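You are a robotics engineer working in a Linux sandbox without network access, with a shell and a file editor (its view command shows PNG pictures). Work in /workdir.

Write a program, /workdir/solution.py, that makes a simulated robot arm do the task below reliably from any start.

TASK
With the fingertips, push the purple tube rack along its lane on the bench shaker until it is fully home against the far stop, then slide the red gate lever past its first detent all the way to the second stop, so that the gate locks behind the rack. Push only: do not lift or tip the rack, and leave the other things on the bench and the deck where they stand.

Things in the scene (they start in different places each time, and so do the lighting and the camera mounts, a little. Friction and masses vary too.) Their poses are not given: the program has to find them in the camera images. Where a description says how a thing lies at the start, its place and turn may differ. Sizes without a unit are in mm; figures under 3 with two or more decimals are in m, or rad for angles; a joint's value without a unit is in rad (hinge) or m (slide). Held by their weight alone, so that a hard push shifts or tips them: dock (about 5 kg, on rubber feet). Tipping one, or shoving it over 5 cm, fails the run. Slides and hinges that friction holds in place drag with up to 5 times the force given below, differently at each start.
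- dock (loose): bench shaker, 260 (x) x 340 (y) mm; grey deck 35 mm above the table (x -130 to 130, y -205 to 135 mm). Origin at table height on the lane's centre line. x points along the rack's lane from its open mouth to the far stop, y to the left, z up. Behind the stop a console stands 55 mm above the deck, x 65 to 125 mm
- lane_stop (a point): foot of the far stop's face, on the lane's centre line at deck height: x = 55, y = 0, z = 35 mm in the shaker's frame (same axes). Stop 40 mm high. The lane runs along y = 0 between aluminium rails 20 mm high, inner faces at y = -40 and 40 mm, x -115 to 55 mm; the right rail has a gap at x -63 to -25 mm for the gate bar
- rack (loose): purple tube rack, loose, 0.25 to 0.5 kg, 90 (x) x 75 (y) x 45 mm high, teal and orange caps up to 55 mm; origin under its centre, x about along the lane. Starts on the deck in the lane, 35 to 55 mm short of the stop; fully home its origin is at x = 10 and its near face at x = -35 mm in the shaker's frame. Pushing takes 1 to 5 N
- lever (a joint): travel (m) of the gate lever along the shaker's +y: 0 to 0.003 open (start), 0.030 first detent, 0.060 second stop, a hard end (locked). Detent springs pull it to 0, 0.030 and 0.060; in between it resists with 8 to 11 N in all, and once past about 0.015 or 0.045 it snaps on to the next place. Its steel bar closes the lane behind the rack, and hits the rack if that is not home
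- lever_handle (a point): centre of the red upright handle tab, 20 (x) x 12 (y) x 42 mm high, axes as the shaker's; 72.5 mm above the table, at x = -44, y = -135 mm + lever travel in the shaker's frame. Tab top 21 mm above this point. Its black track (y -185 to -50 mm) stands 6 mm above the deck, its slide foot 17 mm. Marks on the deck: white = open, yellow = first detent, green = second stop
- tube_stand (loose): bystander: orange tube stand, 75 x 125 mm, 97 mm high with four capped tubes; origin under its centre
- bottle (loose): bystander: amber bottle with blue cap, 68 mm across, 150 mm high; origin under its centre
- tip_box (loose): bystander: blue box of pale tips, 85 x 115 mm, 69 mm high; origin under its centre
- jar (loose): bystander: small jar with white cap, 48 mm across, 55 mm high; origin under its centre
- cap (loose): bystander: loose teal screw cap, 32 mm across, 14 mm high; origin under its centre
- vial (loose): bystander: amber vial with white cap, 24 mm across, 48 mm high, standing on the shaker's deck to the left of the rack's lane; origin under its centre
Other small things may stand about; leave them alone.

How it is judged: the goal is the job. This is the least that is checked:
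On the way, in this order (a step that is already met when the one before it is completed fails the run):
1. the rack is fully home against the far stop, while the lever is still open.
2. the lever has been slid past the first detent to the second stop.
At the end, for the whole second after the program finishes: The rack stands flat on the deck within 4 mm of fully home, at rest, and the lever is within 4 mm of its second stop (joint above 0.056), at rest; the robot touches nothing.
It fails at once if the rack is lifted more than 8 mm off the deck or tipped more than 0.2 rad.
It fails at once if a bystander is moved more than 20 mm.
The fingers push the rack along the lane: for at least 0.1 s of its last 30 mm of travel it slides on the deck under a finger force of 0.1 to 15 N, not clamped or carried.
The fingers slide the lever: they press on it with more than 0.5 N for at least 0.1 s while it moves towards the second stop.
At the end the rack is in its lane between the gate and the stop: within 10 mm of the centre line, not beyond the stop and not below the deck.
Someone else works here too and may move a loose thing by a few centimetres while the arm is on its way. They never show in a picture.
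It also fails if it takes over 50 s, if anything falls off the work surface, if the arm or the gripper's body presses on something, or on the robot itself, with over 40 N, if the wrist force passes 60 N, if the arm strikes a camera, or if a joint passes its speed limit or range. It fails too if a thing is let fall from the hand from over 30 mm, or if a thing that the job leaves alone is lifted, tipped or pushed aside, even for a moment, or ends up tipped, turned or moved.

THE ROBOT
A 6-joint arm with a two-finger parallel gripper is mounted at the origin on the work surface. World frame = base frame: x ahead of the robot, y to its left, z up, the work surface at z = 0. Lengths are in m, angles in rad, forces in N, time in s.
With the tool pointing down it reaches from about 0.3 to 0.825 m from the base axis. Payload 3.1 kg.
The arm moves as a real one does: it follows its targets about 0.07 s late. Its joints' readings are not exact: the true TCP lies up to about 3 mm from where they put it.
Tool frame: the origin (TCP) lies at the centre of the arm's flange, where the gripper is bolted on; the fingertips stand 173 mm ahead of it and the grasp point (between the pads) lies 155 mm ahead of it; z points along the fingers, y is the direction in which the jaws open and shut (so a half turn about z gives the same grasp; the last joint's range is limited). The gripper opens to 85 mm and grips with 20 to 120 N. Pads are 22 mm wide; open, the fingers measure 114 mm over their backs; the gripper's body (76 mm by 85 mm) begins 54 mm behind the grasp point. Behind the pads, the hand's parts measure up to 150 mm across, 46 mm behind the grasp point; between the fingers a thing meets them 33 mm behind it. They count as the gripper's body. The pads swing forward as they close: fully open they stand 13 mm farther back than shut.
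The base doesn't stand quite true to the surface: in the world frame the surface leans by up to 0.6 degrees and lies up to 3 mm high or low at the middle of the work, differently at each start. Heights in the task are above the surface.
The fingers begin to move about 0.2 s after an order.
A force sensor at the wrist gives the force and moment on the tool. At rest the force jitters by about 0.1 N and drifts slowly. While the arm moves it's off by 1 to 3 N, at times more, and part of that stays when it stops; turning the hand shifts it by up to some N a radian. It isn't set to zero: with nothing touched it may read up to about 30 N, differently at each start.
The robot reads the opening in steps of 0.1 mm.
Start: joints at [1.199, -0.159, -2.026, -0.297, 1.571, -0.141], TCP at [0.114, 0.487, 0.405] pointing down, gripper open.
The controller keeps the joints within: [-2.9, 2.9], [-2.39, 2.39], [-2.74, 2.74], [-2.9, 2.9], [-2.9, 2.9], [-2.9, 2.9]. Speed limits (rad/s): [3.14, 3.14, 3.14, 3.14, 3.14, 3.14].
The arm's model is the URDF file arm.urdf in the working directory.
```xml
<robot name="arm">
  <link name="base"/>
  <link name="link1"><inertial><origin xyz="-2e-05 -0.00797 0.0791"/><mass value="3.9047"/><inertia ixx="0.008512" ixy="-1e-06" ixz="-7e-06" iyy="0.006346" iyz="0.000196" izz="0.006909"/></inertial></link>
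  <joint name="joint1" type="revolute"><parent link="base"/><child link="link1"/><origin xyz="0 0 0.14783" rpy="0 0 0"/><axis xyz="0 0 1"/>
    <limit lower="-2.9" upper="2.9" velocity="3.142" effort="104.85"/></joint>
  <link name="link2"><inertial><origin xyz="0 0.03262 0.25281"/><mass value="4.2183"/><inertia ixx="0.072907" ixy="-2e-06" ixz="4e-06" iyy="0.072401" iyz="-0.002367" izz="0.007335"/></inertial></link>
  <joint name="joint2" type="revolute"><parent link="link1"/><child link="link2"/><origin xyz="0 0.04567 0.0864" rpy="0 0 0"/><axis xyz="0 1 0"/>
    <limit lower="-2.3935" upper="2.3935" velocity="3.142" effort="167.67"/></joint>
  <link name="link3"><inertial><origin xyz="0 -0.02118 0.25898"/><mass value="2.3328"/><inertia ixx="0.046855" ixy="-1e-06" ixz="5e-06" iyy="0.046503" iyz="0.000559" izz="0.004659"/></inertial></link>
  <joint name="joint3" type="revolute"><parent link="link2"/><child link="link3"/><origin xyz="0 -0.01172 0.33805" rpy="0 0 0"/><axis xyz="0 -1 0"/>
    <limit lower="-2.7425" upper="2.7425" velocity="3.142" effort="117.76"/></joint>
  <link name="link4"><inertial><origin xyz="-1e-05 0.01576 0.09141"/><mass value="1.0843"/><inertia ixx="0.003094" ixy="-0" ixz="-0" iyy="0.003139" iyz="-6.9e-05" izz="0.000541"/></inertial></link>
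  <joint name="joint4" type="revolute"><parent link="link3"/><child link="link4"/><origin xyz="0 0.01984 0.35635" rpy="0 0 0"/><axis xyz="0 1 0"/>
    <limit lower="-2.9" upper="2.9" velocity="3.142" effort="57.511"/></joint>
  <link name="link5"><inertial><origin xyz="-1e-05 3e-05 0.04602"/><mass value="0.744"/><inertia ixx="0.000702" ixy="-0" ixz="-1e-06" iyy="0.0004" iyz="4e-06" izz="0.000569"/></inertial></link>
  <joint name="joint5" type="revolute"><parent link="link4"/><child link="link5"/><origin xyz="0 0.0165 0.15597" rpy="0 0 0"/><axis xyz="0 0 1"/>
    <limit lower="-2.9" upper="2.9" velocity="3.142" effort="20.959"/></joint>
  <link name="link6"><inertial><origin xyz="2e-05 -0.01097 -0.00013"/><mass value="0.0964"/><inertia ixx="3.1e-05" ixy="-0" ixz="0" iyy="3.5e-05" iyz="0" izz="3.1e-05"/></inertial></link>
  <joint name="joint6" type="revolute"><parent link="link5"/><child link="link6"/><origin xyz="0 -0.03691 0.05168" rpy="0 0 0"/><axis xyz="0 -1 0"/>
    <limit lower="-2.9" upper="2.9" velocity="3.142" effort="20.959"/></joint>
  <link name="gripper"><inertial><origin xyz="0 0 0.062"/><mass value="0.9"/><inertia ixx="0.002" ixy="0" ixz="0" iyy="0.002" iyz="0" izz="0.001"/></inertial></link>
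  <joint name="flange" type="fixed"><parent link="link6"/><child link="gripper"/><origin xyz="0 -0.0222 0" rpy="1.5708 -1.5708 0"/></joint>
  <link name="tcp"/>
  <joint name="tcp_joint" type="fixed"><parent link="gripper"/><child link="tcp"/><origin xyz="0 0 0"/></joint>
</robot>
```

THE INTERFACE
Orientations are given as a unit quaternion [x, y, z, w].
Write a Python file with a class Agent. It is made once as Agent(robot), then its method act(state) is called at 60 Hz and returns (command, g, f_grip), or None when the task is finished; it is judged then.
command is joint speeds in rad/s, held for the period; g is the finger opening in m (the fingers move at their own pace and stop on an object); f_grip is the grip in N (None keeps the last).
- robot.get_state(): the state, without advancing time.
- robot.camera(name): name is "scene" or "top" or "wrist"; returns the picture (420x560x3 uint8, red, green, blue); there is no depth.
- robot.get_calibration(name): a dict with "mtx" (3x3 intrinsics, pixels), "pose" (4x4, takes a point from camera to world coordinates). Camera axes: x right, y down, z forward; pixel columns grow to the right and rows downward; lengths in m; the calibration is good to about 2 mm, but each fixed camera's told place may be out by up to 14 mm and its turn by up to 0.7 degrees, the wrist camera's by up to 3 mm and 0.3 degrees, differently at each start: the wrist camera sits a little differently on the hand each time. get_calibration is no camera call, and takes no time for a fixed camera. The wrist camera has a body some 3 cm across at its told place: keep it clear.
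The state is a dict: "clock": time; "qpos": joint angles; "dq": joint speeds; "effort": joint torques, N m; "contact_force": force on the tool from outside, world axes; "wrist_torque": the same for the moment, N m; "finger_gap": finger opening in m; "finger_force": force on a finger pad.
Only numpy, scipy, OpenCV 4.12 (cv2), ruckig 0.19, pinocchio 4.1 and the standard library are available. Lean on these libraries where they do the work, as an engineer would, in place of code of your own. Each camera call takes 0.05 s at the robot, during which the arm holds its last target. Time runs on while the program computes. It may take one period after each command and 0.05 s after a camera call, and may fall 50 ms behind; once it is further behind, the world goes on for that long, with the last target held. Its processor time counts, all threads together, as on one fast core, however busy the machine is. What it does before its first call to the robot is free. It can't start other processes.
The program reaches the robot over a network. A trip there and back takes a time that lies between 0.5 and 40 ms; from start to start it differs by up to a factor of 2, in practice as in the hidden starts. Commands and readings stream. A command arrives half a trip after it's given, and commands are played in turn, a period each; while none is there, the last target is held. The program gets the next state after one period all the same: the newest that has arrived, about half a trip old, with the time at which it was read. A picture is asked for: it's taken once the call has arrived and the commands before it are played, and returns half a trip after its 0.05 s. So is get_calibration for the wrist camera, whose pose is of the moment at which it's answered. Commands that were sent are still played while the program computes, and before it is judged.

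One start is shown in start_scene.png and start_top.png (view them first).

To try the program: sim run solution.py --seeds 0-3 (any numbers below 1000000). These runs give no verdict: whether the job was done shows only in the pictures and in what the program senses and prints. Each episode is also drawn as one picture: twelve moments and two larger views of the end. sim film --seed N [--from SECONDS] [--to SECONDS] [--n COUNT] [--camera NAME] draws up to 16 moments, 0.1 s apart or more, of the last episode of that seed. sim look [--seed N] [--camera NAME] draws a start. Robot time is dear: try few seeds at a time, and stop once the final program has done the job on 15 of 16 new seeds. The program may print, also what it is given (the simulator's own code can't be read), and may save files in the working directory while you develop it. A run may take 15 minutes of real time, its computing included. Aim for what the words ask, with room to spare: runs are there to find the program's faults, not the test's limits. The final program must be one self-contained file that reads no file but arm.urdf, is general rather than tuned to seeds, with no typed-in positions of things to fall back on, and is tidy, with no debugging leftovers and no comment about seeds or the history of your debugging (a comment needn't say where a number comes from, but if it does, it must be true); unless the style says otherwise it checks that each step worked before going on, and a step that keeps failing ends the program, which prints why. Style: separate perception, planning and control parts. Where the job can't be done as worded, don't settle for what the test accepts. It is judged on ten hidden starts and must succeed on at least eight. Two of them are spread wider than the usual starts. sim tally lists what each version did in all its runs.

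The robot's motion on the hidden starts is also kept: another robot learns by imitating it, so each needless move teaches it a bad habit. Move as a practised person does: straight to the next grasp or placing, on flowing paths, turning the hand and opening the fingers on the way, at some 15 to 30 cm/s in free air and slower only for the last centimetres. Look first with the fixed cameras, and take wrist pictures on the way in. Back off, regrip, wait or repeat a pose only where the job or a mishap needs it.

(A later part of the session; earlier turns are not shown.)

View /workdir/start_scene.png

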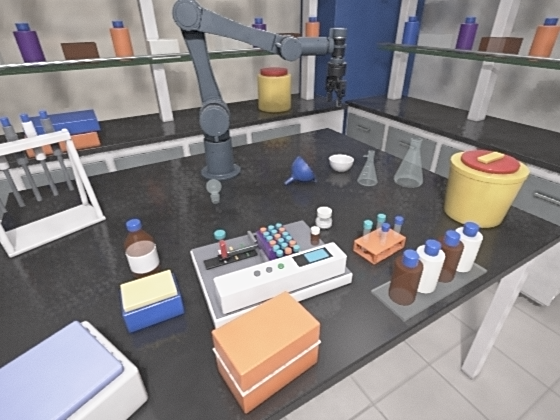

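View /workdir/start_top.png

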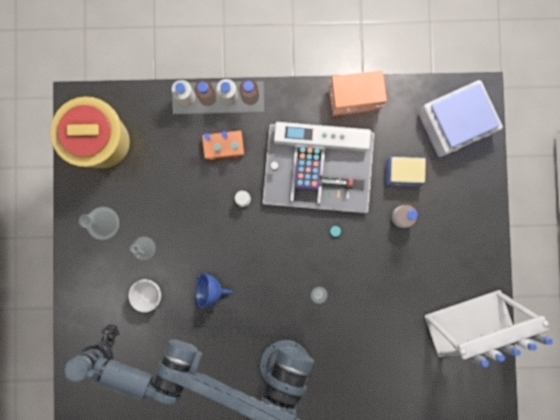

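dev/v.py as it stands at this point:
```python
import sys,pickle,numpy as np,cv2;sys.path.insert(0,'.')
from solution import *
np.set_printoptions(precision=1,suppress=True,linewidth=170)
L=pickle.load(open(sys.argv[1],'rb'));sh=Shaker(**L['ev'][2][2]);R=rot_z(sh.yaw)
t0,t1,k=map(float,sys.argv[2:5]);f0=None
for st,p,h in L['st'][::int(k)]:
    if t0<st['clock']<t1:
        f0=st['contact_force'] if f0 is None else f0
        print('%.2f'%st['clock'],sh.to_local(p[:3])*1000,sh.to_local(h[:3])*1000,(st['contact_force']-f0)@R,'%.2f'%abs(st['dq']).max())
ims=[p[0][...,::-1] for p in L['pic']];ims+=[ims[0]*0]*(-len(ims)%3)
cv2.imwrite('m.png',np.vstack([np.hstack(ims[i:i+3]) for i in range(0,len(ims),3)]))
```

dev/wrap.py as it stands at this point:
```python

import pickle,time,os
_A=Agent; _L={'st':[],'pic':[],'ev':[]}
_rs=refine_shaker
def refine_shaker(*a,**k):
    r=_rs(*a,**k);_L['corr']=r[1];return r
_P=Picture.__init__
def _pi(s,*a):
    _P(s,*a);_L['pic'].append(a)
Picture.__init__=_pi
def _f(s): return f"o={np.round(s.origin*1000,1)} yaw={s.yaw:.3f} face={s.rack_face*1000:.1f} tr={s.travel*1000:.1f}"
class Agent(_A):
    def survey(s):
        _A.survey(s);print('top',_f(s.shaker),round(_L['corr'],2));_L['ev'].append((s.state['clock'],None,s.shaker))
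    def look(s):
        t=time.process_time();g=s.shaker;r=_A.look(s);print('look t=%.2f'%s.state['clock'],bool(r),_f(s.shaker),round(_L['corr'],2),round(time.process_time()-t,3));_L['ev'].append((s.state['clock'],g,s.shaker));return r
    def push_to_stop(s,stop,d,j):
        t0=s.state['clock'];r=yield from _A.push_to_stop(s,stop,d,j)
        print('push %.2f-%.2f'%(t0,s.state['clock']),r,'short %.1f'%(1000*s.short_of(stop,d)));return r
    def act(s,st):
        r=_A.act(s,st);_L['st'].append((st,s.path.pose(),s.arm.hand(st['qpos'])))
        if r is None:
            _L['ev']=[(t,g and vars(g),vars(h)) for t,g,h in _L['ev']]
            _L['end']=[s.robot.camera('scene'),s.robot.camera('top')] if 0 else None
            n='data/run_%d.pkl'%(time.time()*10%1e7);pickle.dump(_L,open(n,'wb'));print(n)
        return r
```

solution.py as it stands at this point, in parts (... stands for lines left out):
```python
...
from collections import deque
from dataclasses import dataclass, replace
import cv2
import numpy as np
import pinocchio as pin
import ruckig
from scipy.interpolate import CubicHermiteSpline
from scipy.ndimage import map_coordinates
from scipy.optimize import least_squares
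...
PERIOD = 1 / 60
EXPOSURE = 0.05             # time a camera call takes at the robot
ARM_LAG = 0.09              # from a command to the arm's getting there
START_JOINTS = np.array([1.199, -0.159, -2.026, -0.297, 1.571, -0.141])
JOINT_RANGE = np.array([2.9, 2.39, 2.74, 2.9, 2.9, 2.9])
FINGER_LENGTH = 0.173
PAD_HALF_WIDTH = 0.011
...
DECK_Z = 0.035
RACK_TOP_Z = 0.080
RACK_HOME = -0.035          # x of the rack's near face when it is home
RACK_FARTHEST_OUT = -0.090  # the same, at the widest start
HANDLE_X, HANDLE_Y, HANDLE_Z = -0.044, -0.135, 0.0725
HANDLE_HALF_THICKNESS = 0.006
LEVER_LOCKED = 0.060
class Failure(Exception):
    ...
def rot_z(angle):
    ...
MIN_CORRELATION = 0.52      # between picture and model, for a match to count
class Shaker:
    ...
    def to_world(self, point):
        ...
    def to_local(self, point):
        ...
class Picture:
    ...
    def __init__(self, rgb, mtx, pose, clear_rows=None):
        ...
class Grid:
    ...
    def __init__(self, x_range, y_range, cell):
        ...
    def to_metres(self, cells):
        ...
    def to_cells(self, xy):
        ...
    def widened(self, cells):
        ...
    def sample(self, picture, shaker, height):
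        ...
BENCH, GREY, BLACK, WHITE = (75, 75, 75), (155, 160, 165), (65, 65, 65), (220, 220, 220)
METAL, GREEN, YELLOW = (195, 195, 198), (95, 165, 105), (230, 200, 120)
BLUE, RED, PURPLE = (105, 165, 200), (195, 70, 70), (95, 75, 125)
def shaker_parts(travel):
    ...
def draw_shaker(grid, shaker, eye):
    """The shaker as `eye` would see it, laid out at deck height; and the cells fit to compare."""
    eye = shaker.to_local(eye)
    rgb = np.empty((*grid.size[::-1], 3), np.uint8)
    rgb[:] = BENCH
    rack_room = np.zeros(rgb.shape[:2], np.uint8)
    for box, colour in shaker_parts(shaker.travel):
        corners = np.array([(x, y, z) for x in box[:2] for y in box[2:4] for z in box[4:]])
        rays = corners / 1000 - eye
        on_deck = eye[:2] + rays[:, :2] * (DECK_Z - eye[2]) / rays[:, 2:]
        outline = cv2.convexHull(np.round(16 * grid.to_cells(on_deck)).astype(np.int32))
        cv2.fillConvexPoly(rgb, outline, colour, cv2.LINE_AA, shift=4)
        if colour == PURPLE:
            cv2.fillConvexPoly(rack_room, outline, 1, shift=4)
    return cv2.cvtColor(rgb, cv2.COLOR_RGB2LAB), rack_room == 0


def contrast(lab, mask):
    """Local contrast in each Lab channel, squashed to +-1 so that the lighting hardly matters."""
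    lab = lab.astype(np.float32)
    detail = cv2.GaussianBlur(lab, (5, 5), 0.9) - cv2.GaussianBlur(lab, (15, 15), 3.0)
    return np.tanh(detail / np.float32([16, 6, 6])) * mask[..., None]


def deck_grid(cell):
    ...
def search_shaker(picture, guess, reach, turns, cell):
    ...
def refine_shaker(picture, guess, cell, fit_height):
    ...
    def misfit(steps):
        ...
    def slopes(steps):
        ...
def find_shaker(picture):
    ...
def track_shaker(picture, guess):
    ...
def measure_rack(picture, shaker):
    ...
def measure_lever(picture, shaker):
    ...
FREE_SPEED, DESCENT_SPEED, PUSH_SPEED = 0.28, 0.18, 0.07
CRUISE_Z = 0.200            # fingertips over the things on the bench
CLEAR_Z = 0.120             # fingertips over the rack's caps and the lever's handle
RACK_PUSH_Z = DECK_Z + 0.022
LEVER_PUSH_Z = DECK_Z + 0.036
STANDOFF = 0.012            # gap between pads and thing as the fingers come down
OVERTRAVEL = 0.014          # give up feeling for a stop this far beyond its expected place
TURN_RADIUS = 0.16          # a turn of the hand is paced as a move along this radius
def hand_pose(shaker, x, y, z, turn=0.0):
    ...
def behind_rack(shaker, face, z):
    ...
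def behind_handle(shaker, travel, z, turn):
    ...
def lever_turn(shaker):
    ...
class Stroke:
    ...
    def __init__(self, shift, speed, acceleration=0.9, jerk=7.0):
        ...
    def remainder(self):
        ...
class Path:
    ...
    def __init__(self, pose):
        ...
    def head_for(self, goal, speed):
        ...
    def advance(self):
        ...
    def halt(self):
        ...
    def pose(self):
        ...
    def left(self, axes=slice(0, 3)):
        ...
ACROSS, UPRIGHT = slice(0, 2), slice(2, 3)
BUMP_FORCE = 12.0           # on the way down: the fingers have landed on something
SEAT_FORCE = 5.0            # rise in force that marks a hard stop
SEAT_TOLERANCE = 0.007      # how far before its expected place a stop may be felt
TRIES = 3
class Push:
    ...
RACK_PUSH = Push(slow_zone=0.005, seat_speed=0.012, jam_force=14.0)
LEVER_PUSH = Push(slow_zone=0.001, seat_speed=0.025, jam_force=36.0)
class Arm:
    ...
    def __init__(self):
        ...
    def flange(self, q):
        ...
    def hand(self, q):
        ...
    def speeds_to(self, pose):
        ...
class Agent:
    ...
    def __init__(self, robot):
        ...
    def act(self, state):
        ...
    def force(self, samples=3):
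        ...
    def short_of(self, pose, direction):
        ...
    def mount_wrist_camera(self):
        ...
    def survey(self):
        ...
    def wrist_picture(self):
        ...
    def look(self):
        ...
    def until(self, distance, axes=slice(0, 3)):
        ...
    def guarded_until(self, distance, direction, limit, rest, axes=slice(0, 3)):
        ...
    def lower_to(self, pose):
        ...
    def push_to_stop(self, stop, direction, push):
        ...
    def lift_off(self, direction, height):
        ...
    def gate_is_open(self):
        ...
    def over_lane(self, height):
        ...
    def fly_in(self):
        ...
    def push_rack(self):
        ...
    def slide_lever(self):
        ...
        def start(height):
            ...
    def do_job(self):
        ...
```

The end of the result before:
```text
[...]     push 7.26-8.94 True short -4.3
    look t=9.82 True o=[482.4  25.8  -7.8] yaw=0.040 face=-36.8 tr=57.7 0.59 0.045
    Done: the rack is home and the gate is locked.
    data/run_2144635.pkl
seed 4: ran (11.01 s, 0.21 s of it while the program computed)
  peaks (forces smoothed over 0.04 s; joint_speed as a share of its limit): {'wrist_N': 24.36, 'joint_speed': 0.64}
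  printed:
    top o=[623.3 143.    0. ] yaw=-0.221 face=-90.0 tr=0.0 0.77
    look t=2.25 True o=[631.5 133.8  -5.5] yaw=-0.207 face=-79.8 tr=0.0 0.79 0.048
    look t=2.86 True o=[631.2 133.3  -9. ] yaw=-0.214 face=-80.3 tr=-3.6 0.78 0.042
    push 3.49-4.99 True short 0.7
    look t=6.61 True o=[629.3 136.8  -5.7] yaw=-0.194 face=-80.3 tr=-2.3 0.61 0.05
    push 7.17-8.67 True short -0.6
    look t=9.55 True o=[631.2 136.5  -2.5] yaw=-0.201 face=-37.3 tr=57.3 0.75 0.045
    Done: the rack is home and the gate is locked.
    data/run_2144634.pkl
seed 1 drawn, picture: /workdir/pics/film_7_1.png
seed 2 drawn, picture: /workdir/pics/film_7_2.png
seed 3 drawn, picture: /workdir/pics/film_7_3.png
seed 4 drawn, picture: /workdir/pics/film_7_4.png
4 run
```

```bash
cd /workdir; sed -i "s/(time.time()\*10%1e7)/int(abs(_L['ev'][0][2]['origin'][0])*1e7)/" dev/wrap.py; cat > dev/ov.py <<'E'
import sys,pickle;sys.path.insert(0,'.')
from solution import *
L=pickle.load(open(sys.argv[1],'rb'));out=[]
for a,(t,g,h) in list(zip(L['pic'],L['ev']))[1:]:
    p=Picture(*a);sh=Shaker(**h);im=cv2.resize(a[0][:280,:,::-1],None,fx=2,fy=2,interpolation=cv2.INTER_CUBIC)
    for b,c in shaker_parts(sh.travel):
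        P=np.array([[*sh.to_world(np.array([x,y,b[5]])/1000),1] for x,y in [(b[0],b[2]),(b[0],b[3]),(b[1],b[3]),(b[1],b[2])]])@p.projection.T
        uv=(P[:,:2]/P[:,2:]+.5)*2-.5
        if c!=PURPLE:cv2.polylines(im,[np.round(uv*16).astype('i4')],True,(255,0,255),1,cv2.LINE_AA,4)
    out.append(im)
cv2.imwrite('m.png',np.vstack([np.hstack(out[:2]),np.hstack(out[2:4])]))
E
python dev/ov.py data/run_2144650.pkl; cp m.png z.png; python dev/v.py data/run_2144635.pkl 4.7 5.4 1;python dev/v.py data/run_2144635.pkl 7.2 9.3 3
```

View /workdir/z.png

```text
4.71 [-44.5   0.   57. ] [-45.6  -0.1  57.1] [0. 0. 0.] 0.04
4.72 [-44.3  -0.   57. ] [-45.5  -0.1  57.1] [0.  0.3 0.2] 0.04
4.74 [-44.1   0.   57. ] [-45.3  -0.1  57.1] [0.2 0.3 0.1] 0.04
4.76 [-43.9   0.   57. ] [-45.1  -0.1  57. ] [0.1 0.2 0.1] 0.04
4.78 [-43.7   0.   57. ] [-44.9  -0.1  57. ] [0.  0.4 0.3] 0.04
4.79 [-43.5   0.   57. ] [-44.8  -0.1  57. ] [-0.1  0.4  0.2] 0.04
4.81 [-43.3   0.   57. ] [-44.6  -0.1  57. ] [0.  0.5 0.2] 0.03
4.83 [-43.1   0.   57. ] [-44.4  -0.1  56.9] [0.2 0.5 0. ] 0.04
4.84 [-42.9   0.   57. ] [-44.2  -0.   56.9] [-2.8  1.   2.7] 0.03
4.86 [-42.7   0.   57. ] [-44.2   0.   56.9] [-6.1  1.4  6. ] 0.02
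4.88 [-43.  -0.  57.] [-44.1   0.   56.8] [-10.2   0.6   9.3] 0.03
4.89 [-43.7  -0.   57. ] [-44.1   0.1  56.8] [-14.3  -0.1  13. ] 0.01
4.91 [-43.9  -0.   57. ] [-44.    0.1  56.8] [-18.5  -0.   16.5] 0.01
4.92 [-44.1  -0.   57. ] [-44.    0.   56.8] [-22.3   0.3  20.1] 0.01
4.94 [-44.5  -0.   57. ] [-44.    0.1  56.8] [-23.4   0.   21.4] 0.01
4.96 [-44.9  -0.   57. ] [-44.    0.1  56.8] [-22.2  -0.2  20. ] 0.00
4.97 [-45.6  -0.   57. ] [-44.    0.   56.8] [-23.  -0.  21.] 0.00
4.99 [-46.3  -0.   57. ] [-44.    0.1  56.8] [-22.6  -0.2  20.5] 0.00
5.01 [-47.2  -0.   57. ] [-44.    0.1  56.8] [-22.6  -0.   20.3] 0.01
5.03 [-48.1  -0.   57. ] [-44.    0.1  56.8] [-22.7   0.   20.7] 0.01
5.04 [-49.   -0.   57.1] [-44.    0.1  56.8] [-20.7  -0.   18. ] 0.01
5.06 [-50.   -0.   57.3] [-44.    0.1  56.8] [-16.1  -0.3  11.8] 0.02
5.08 [-50.8  -0.   57.7] [-44.1   0.1  56.9] [-6.8 -0.6  4.7] 0.04
5.09 [-51.6  -0.   58.2] [-44.3   0.1  57. ] [ 1.8 -0.3 -1.4] 0.06
5.11 [-52.3  -0.   58.9] [-44.7   0.1  57.1] [ 2.8  0.6 -1.3] 0.10
5.12 [-52.9  -0.   59.8] [-45.3   0.   57.2] [ 2.2  0.  -1.1] 0.13
5.14 [-53.3  -0.   60.9] [-46.1   0.   57.3] [ 2.1 -0.1 -1.3] 0.15
5.16 [-53.6  -0.   62.3] [-46.9   0.   57.4] [ 1.8 -0.1 -1.8] 0.18
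5.17 [-53.7  -0.   64. ] [-47.8   0.1  57.6] [ 1.6  0.2 -1.8] 0.22
5.19 [-53.8  -0.   65.9] [-48.8   0.1  57.9] [ 1.6  0.2 -1.3] 0.25
5.21 [-53.8  -0.   68.1] [-49.7   0.2  58.4] [ 1.6  0.3 -2.1] 0.28
5.22 [-53.8  -0.   70.5] [-50.6   0.4  59. ] [ 1.5  0.8 -2.2] 0.30
5.24 [-53.8  -0.   73.1] [-51.4   0.5  59.9] [ 1.3  1.1 -2.9] 0.34
5.26 [-53.8  -0.   75.8] [-52.    0.6  61. ] [ 1.   1.1 -3.3] 0.37
5.28 [-53.8  -0.   78.7] [-52.4   0.6  62.4] [ 1.6  0.2 -2.8] 0.42
5.29 [-53.8  -0.   81.7] [-52.7   0.6  64.1] [ 1.8  0.  -2. ] 0.47
5.31 [-53.8  -0.   84.8] [-53.2   0.6  65.8] [ 2.1  0.3 -1.2] 0.53
5.33 [-53.8  -0.   87.9] [-54.    0.7  67.5] [ 1.5 -0.  -0.9] 0.60
5.34 [-53.8  -0.1  91. ] [-54.9   0.9  69.1] [ 0.9  0.  -2.1] 0.67
5.36 [-53.8  -0.2  94.1] [-55.8   1.1  70.9] [ 0.9  0.  -2.8] 0.72
5.38 [-53.8  -0.4  97.1] [-56.4   1.2  73.1] [ 0.7  0.6 -3.8] 0.73
5.39 [-53.7  -0.8 100.1] [-56.7   1.2  75.6] [ 0.4  0.4 -3.5] 0.74
7.21 [ -43.8 -161.7   75.3] [ -41.  -165.4   77.7] [0. 0. 0.] 0.11
7.26 [ -43.9 -158.2   75.3] [ -41.8 -165.2   76.9] [-0.3 -0.4  0.7] 0.09
7.31 [ -43.9 -154.7   75.3] [ -42.8 -164.3   75.8] [-0.1 -0.5  1.3] 0.13
7.36 [ -43.9 -151.2   75.3] [ -44.6 -162.6   74. ] [-0.9 -0.1  0.4] 0.13
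7.41 [ -44.  -147.7   75.3] [ -45.4 -159.7   73.4] [-0.9 -1.7  0.5] 0.18
7.46 [ -44.  -144.2   75.3] [ -45.  -155.    73.6] [ 0.3 -0.   1.2] 0.17
7.51 [ -44.  -140.7   75.3] [ -44.9 -150.8   73.8] [0.  0.4 0.9] 0.19
7.56 [ -44.  -137.2   75.3] [ -45.3 -149.4   74.1] [  6.1 -11.9  -7.1] 0.13
7.61 [ -44.1 -133.7   75.3] [ -45.4 -146.7   74.2] [  6.7 -13.9  -9.5] 0.13
7.66 [ -44.1 -130.2   75.3] [ -45.6 -143.7   74.3] [  5.1 -15.4  -8.2] 0.14
7.71 [ -44.1 -126.7   75.3] [ -45.8 -140.7   74.3] [  4.7 -15.9  -7.9] 0.13
7.76 [ -44.2 -123.2   75.3] [ -46.  -137.6   74.3] [  3.6 -17.3  -6.8] 0.14
7.81 [ -44.2 -119.7   75.3] [ -45.9 -133.3   74.2] [ 0.  -8.1 -2.1] 0.20
7.86 [ -44.2 -116.2   75.3] [ -45.8 -128.6   74.2] [-0.8 -4.8 -1.6] 0.14
7.91 [ -44.3 -112.7   75.3] [ -45.8 -125.    74.2] [-0.2 -6.2 -1.5] 0.15
7.96 [ -44.3 -109.2   75.3] [ -45.8 -121.3   74.2] [ 1.1 -5.4 -2.4] 0.15
8.01 [ -44.3 -105.7   75.3] [ -45.8 -118.    74.2] [ 1.7 -8.9 -3.9] 0.14
8.06 [ -44.4 -102.2   75.3] [ -45.9 -115.6   74.3] [  3.  -13.2  -6.2] 0.14
8.11 [-44.4 -98.8  75.3] [ -45.9 -112.6   74.3] [  3.9 -15.2  -7. ] 0.14
8.16 [-44.4 -96.   75.3] [ -45.9 -109.5   74.4] [  5.  -16.7  -7.9] 0.14
8.21 [-44.4 -94.6  75.3] [ -45.9 -106.3   74.4] [  4.2 -15.2  -8. ] 0.13
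8.26 [-44.4 -94.   75.3] [ -45.7 -101.8   74.2] [ 0.  -4.  -1.8] 0.16
8.31 [-44.4 -92.9  75.3] [-45.7 -99.1  74.2] [-0.5 -2.1 -0.8] 0.06
8.36 [-44.5 -91.7  75.3] [-45.6 -97.5  74.2] [-1.1 -3.  -1.1] 0.06
8.41 [-44.5 -90.4  75.3] [-45.6 -95.9  74.2] [-1.  -3.1 -1.1] 0.06
8.46 [-44.5 -89.2  75.3] [-45.5 -94.1  74.2] [-1.4 -3.1 -1.8] 0.07
8.51 [-44.5 -87.9  75.3] [-45.5 -92.4  74.2] [-1.6 -3.2 -2.1] 0.07
8.56 [-44.5 -86.7  75.3] [-45.5 -90.9  74.2] [-0.5 -4.2 -4. ] 0.06
8.61 [-44.5 -85.4  75.3] [-45.6 -89.8  74.2] [ 0.5 -7.8 -5.3] 0.05
8.66 [-44.5 -87.8  75.3] [-45.6 -89.6  74.3] [  2.9 -13.6  -8.9] 0.06
8.71 [-44.5 -88.8  75.3] [-45.7 -89.4  74.3] [  3.1 -15.6  -9.7] 0.02
8.76 [-44.5 -91.1  75.3] [-45.7 -89.4  74.3] [  3.  -15.1  -9.3] 0.02
8.81 [-44.4 -93.8  75.6] [-45.7 -89.5  74.3] [  3.1 -10.8  -8.6] 0.08
8.86 [-44.4 -96.2  77.1] [-45.6 -89.7  74.4] [-0.8 -3.4 -2.7] 0.10
8.91 [-44.4 -97.4  80.6] [-45.2 -90.2  74.8] [0.1 0.2 0.8] 0.12
8.96 [-44.4 -97.7  86.3] [-46.  -91.8  75. ] [-0.6  0.1 -0.4] 0.19
9.01 [-44.4 -97.7  94.3] [-46.7 -93.6  77.3] [-0.6 -0.4 -1.3] 0.36
9.06 [-44.4 -97.7 104. ] [-46.6 -94.3  82.5] [ 0.7 -0.2 -0.6] 0.51
9.11 [-44.4 -97.7 114.6] [-46.4 -94.6  90. ] [-0.4 -0.7 -0.1] 0.68
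9.16 [-44.4 -97.7 125.2] [-46.2 -94.7  99.3] [-0.1  0.2  0.4] 0.77
9.21 [-44.4 -97.7 135. ] [-45.8 -94.8 109.9] [ 0.2 -0.1  1.2] 0.81
9.26 [-44.4 -97.7 143. ] [-45.4 -94.9 120.8] [0.3 0.2 1.1] 0.78
```

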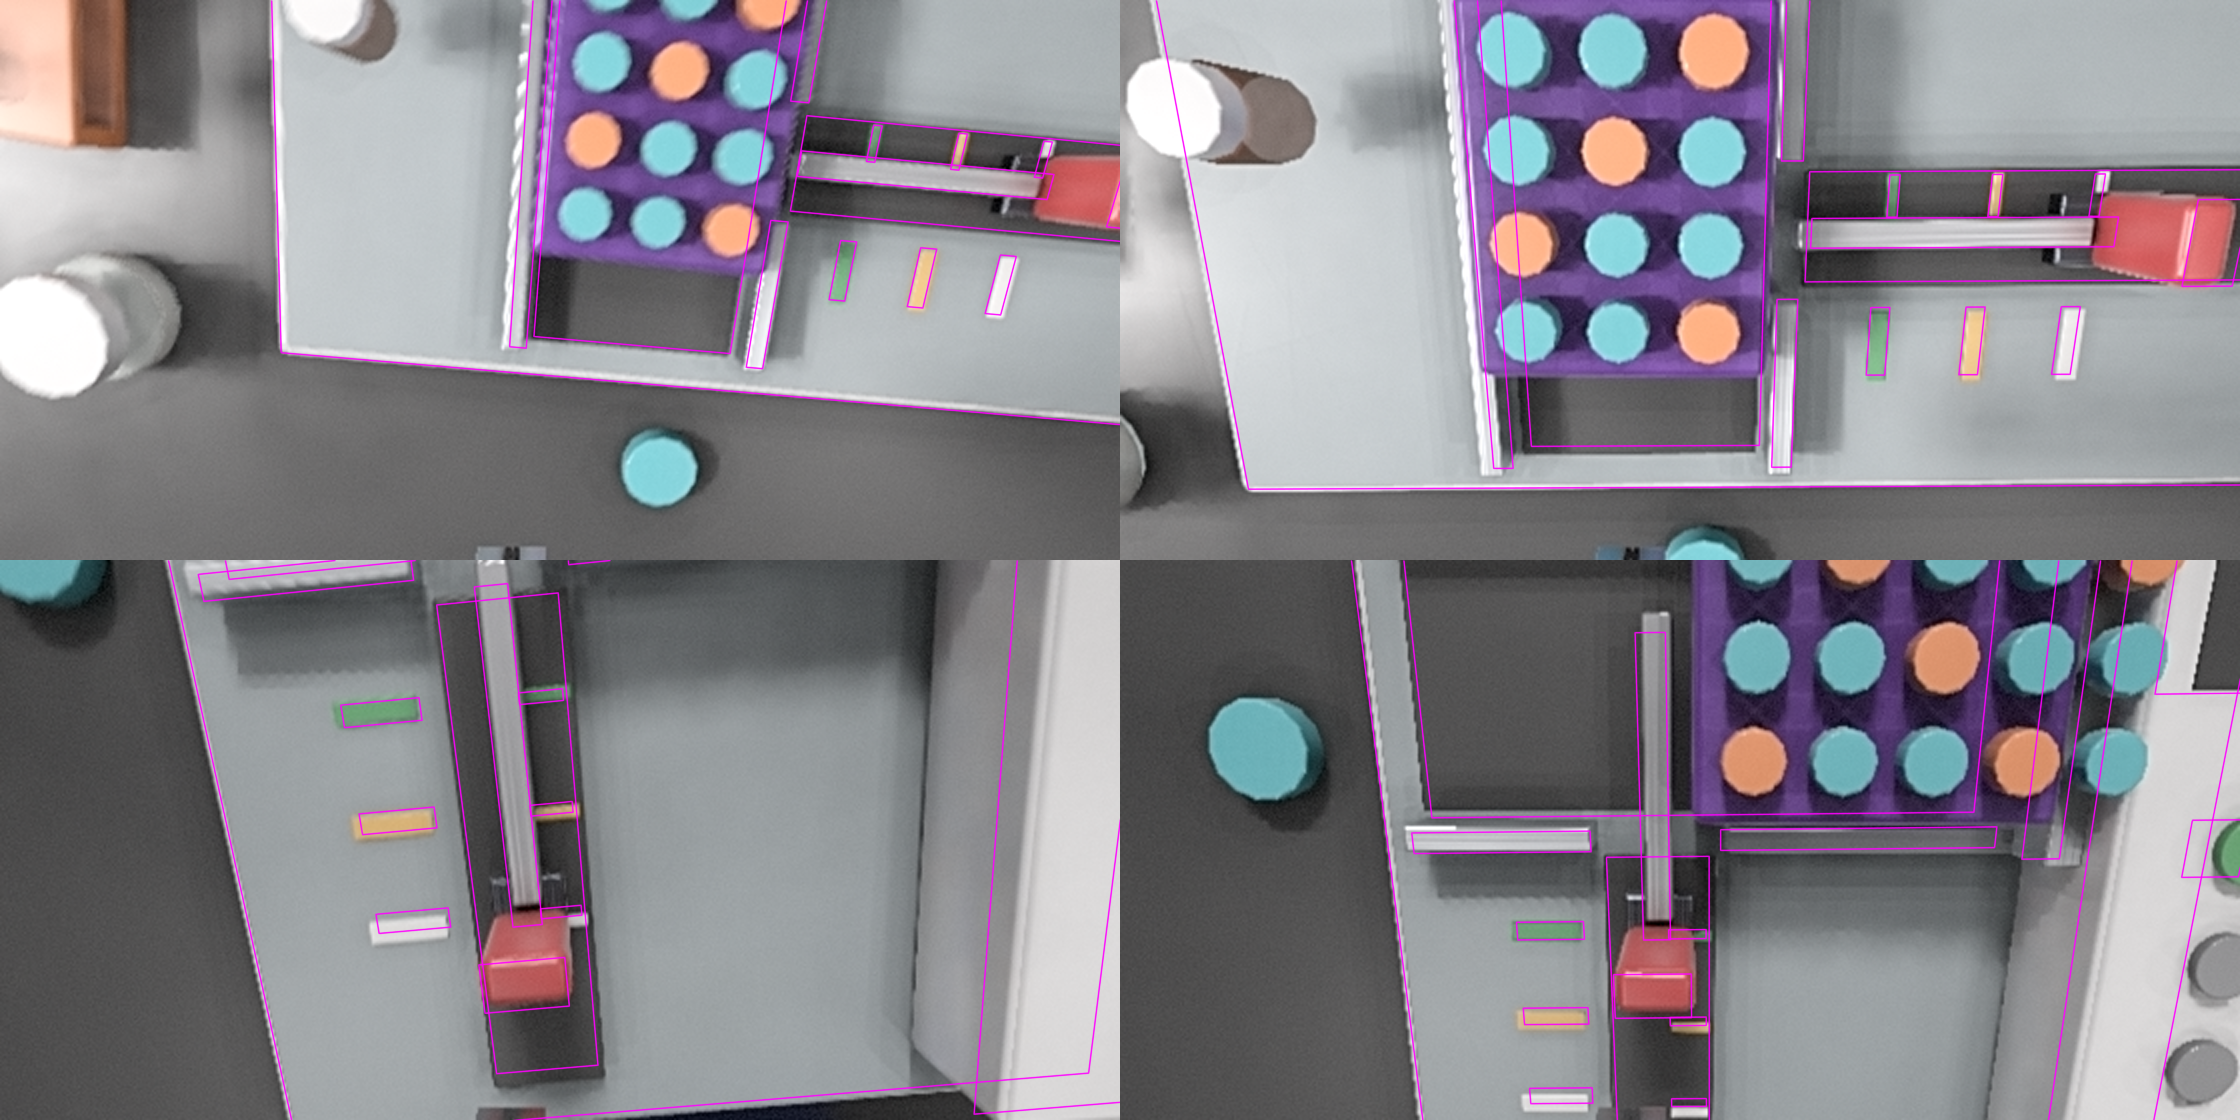

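```bash
cd /workdir; python - <<'E'
s=open('solution.py').read()
a=s.index("    eye = shaker.to_local(eye)\n    rgb");b=s.index("def contrast")
s=s[:a]+'''    eye = shaker.to_local(eye)
    fine = 4                # drawn finer than the grid, so that edges fall between its cells
    rgb = cv2.resize(np.uint8([[BENCH]]), (fine * grid.size[0], fine * grid.size[1]),
                     interpolation=cv2.INTER_NEAREST)
    rack_room = np.zeros(grid.size[::-1], np.uint8)
    for box, colour in shaker_parts(shaker.travel):
        corners = np.array([(x, y, z) for x in box[:2] for y in box[2:4] for z in box[4:]])
        rays = corners / 1000 - eye
        on_deck = eye[:2] + rays[:, :2] * (DECK_Z - eye[2]) / rays[:, 2:]
        outline = cv2.convexHull(np.float32(grid.to_cells(on_deck)))
        cv2.fillConvexPoly(rgb, np.int32(np.round(fine * (outline + 0.5) - 0.5)), colour)
        if colour == PURPLE:
            cv2.fillConvexPoly(rack_room, np.int32(np.round(outline)), 1)
    rgb = cv2.resize(rgb, grid.size, interpolation=cv2.INTER_AREA)
    return cv2.cvtColor(rgb, cv2.COLOR_RGB2LAB), rack_room == 0


'''+s[b:]
open('solution.py','w').write(s)
E
cat > dev/ov.py <<'E'
import sys,pickle,glob,time;sys.path.insert(0,'.')
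from solution import *
import solution as S
np.set_printoptions(precision=1,suppress=True)
orig=S.refine_shaker
def rs(*a,**k):
    r=orig(*a,**k);S.last=r[1];return r
S.refine_shaker=rs
for f in sorted(glob.glob('data/run*')):
  L=pickle.load(open(f,'rb'));out=[];print(f)
  for a,(t,g,h) in list(zip(L['pic'],L['ev']))[1:]:
    p=Picture(*a);t=time.time();sh=track_shaker(p,Shaker(**g));t=time.time()-t
    if sh is None:print('  FAIL',S.last);continue
    print('  ',sh.origin*1000,'%.3f c%.2f t%.3f'%(sh.yaw,S.last,t),[x and round(float(x)*1000,1) for x in (measure_rack(p,sh),measure_lever(p,sh))])
    im=cv2.resize(a[0][:280,:,::-1],None,fx=2,fy=2,interpolation=cv2.INTER_CUBIC)
    for b,c in shaker_parts(sh.travel):
        P=np.array([[*sh.to_world(np.array([x,y,b[5]])/1000),1] for x,y in [(b[0],b[2]),(b[0],b[3]),(b[1],b[3]),(b[1],b[2])]])@p.projection.T
        uv=(P[:,:2]/P[:,2:]+.5)*2-.5
        if c!=PURPLE:cv2.polylines(im,[np.round(uv*16).astype('i4')],True,(255,0,255),1,cv2.LINE_AA,4)
    out.append(im)
  if sys.argv[1] in f:cv2.imwrite('z.png',np.vstack([np.hstack(out[:2]),np.hstack(out[2:4])]))
E
OMP_NUM_THREADS=1 python dev/ov.py 4650
```

View /workdir/z.png

```text
data/run_2143268.pkl
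   [552.5 -91.   -0.3] -0.240 c0.84 t0.042 [-75.3, None]
   [551.9 -91.5  -3.1] -0.239 c0.82 t0.039 [-75.3, -1.7]
   [554.7 -91.7  -0.1] -0.239 c0.73 t0.039 [None, -0.5]
   [554.  -90.5   0.4] -0.240 c0.82 t0.039 [-36.3, 58.0]
data/run_2144634.pkl
   [631.1 135.   -3.3] -0.205 c0.83 t0.038 [-79.3, None]
   [630.4 134.   -7.5] -0.206 c0.85 t0.033 [-79.3, -2.7]
   [630.1 136.1  -2.9] -0.201 c0.72 t0.041 [None, -1.4]
   [630.5 136.5  -2.4] -0.200 c0.79 t0.038 [-36.3, 57.7]
data/run_2144635.pkl
   [481.1 122.5  -1.2] 0.226 c0.83 t0.040 [-84.8, None]
   [481.1 121.3  -4.9] 0.228 c0.84 t0.038 [-84.8, None]
   [480.8 119.2  -1.7] 0.226 c0.76 t0.042 [None, -1.8]
   [480.2 121.2  -1.5] 0.229 c0.80 t0.035 [-36.3, 58.2]
data/run_2144650.pkl
   [595.1 -24.2  -4.1] -0.209 c0.84 t0.040 [-79.8, None]
   [594.1 -24.1  -7.2] -0.207 c0.88 t0.035 [-80.3, -2.7]
   [597.4 -22.8  -5.9] -0.205 c0.73 t0.041 [None, -2.8]
   [594.3 -25.8 -13.6] -0.188 c0.60 t0.042 [-34.2, 57.8]
```

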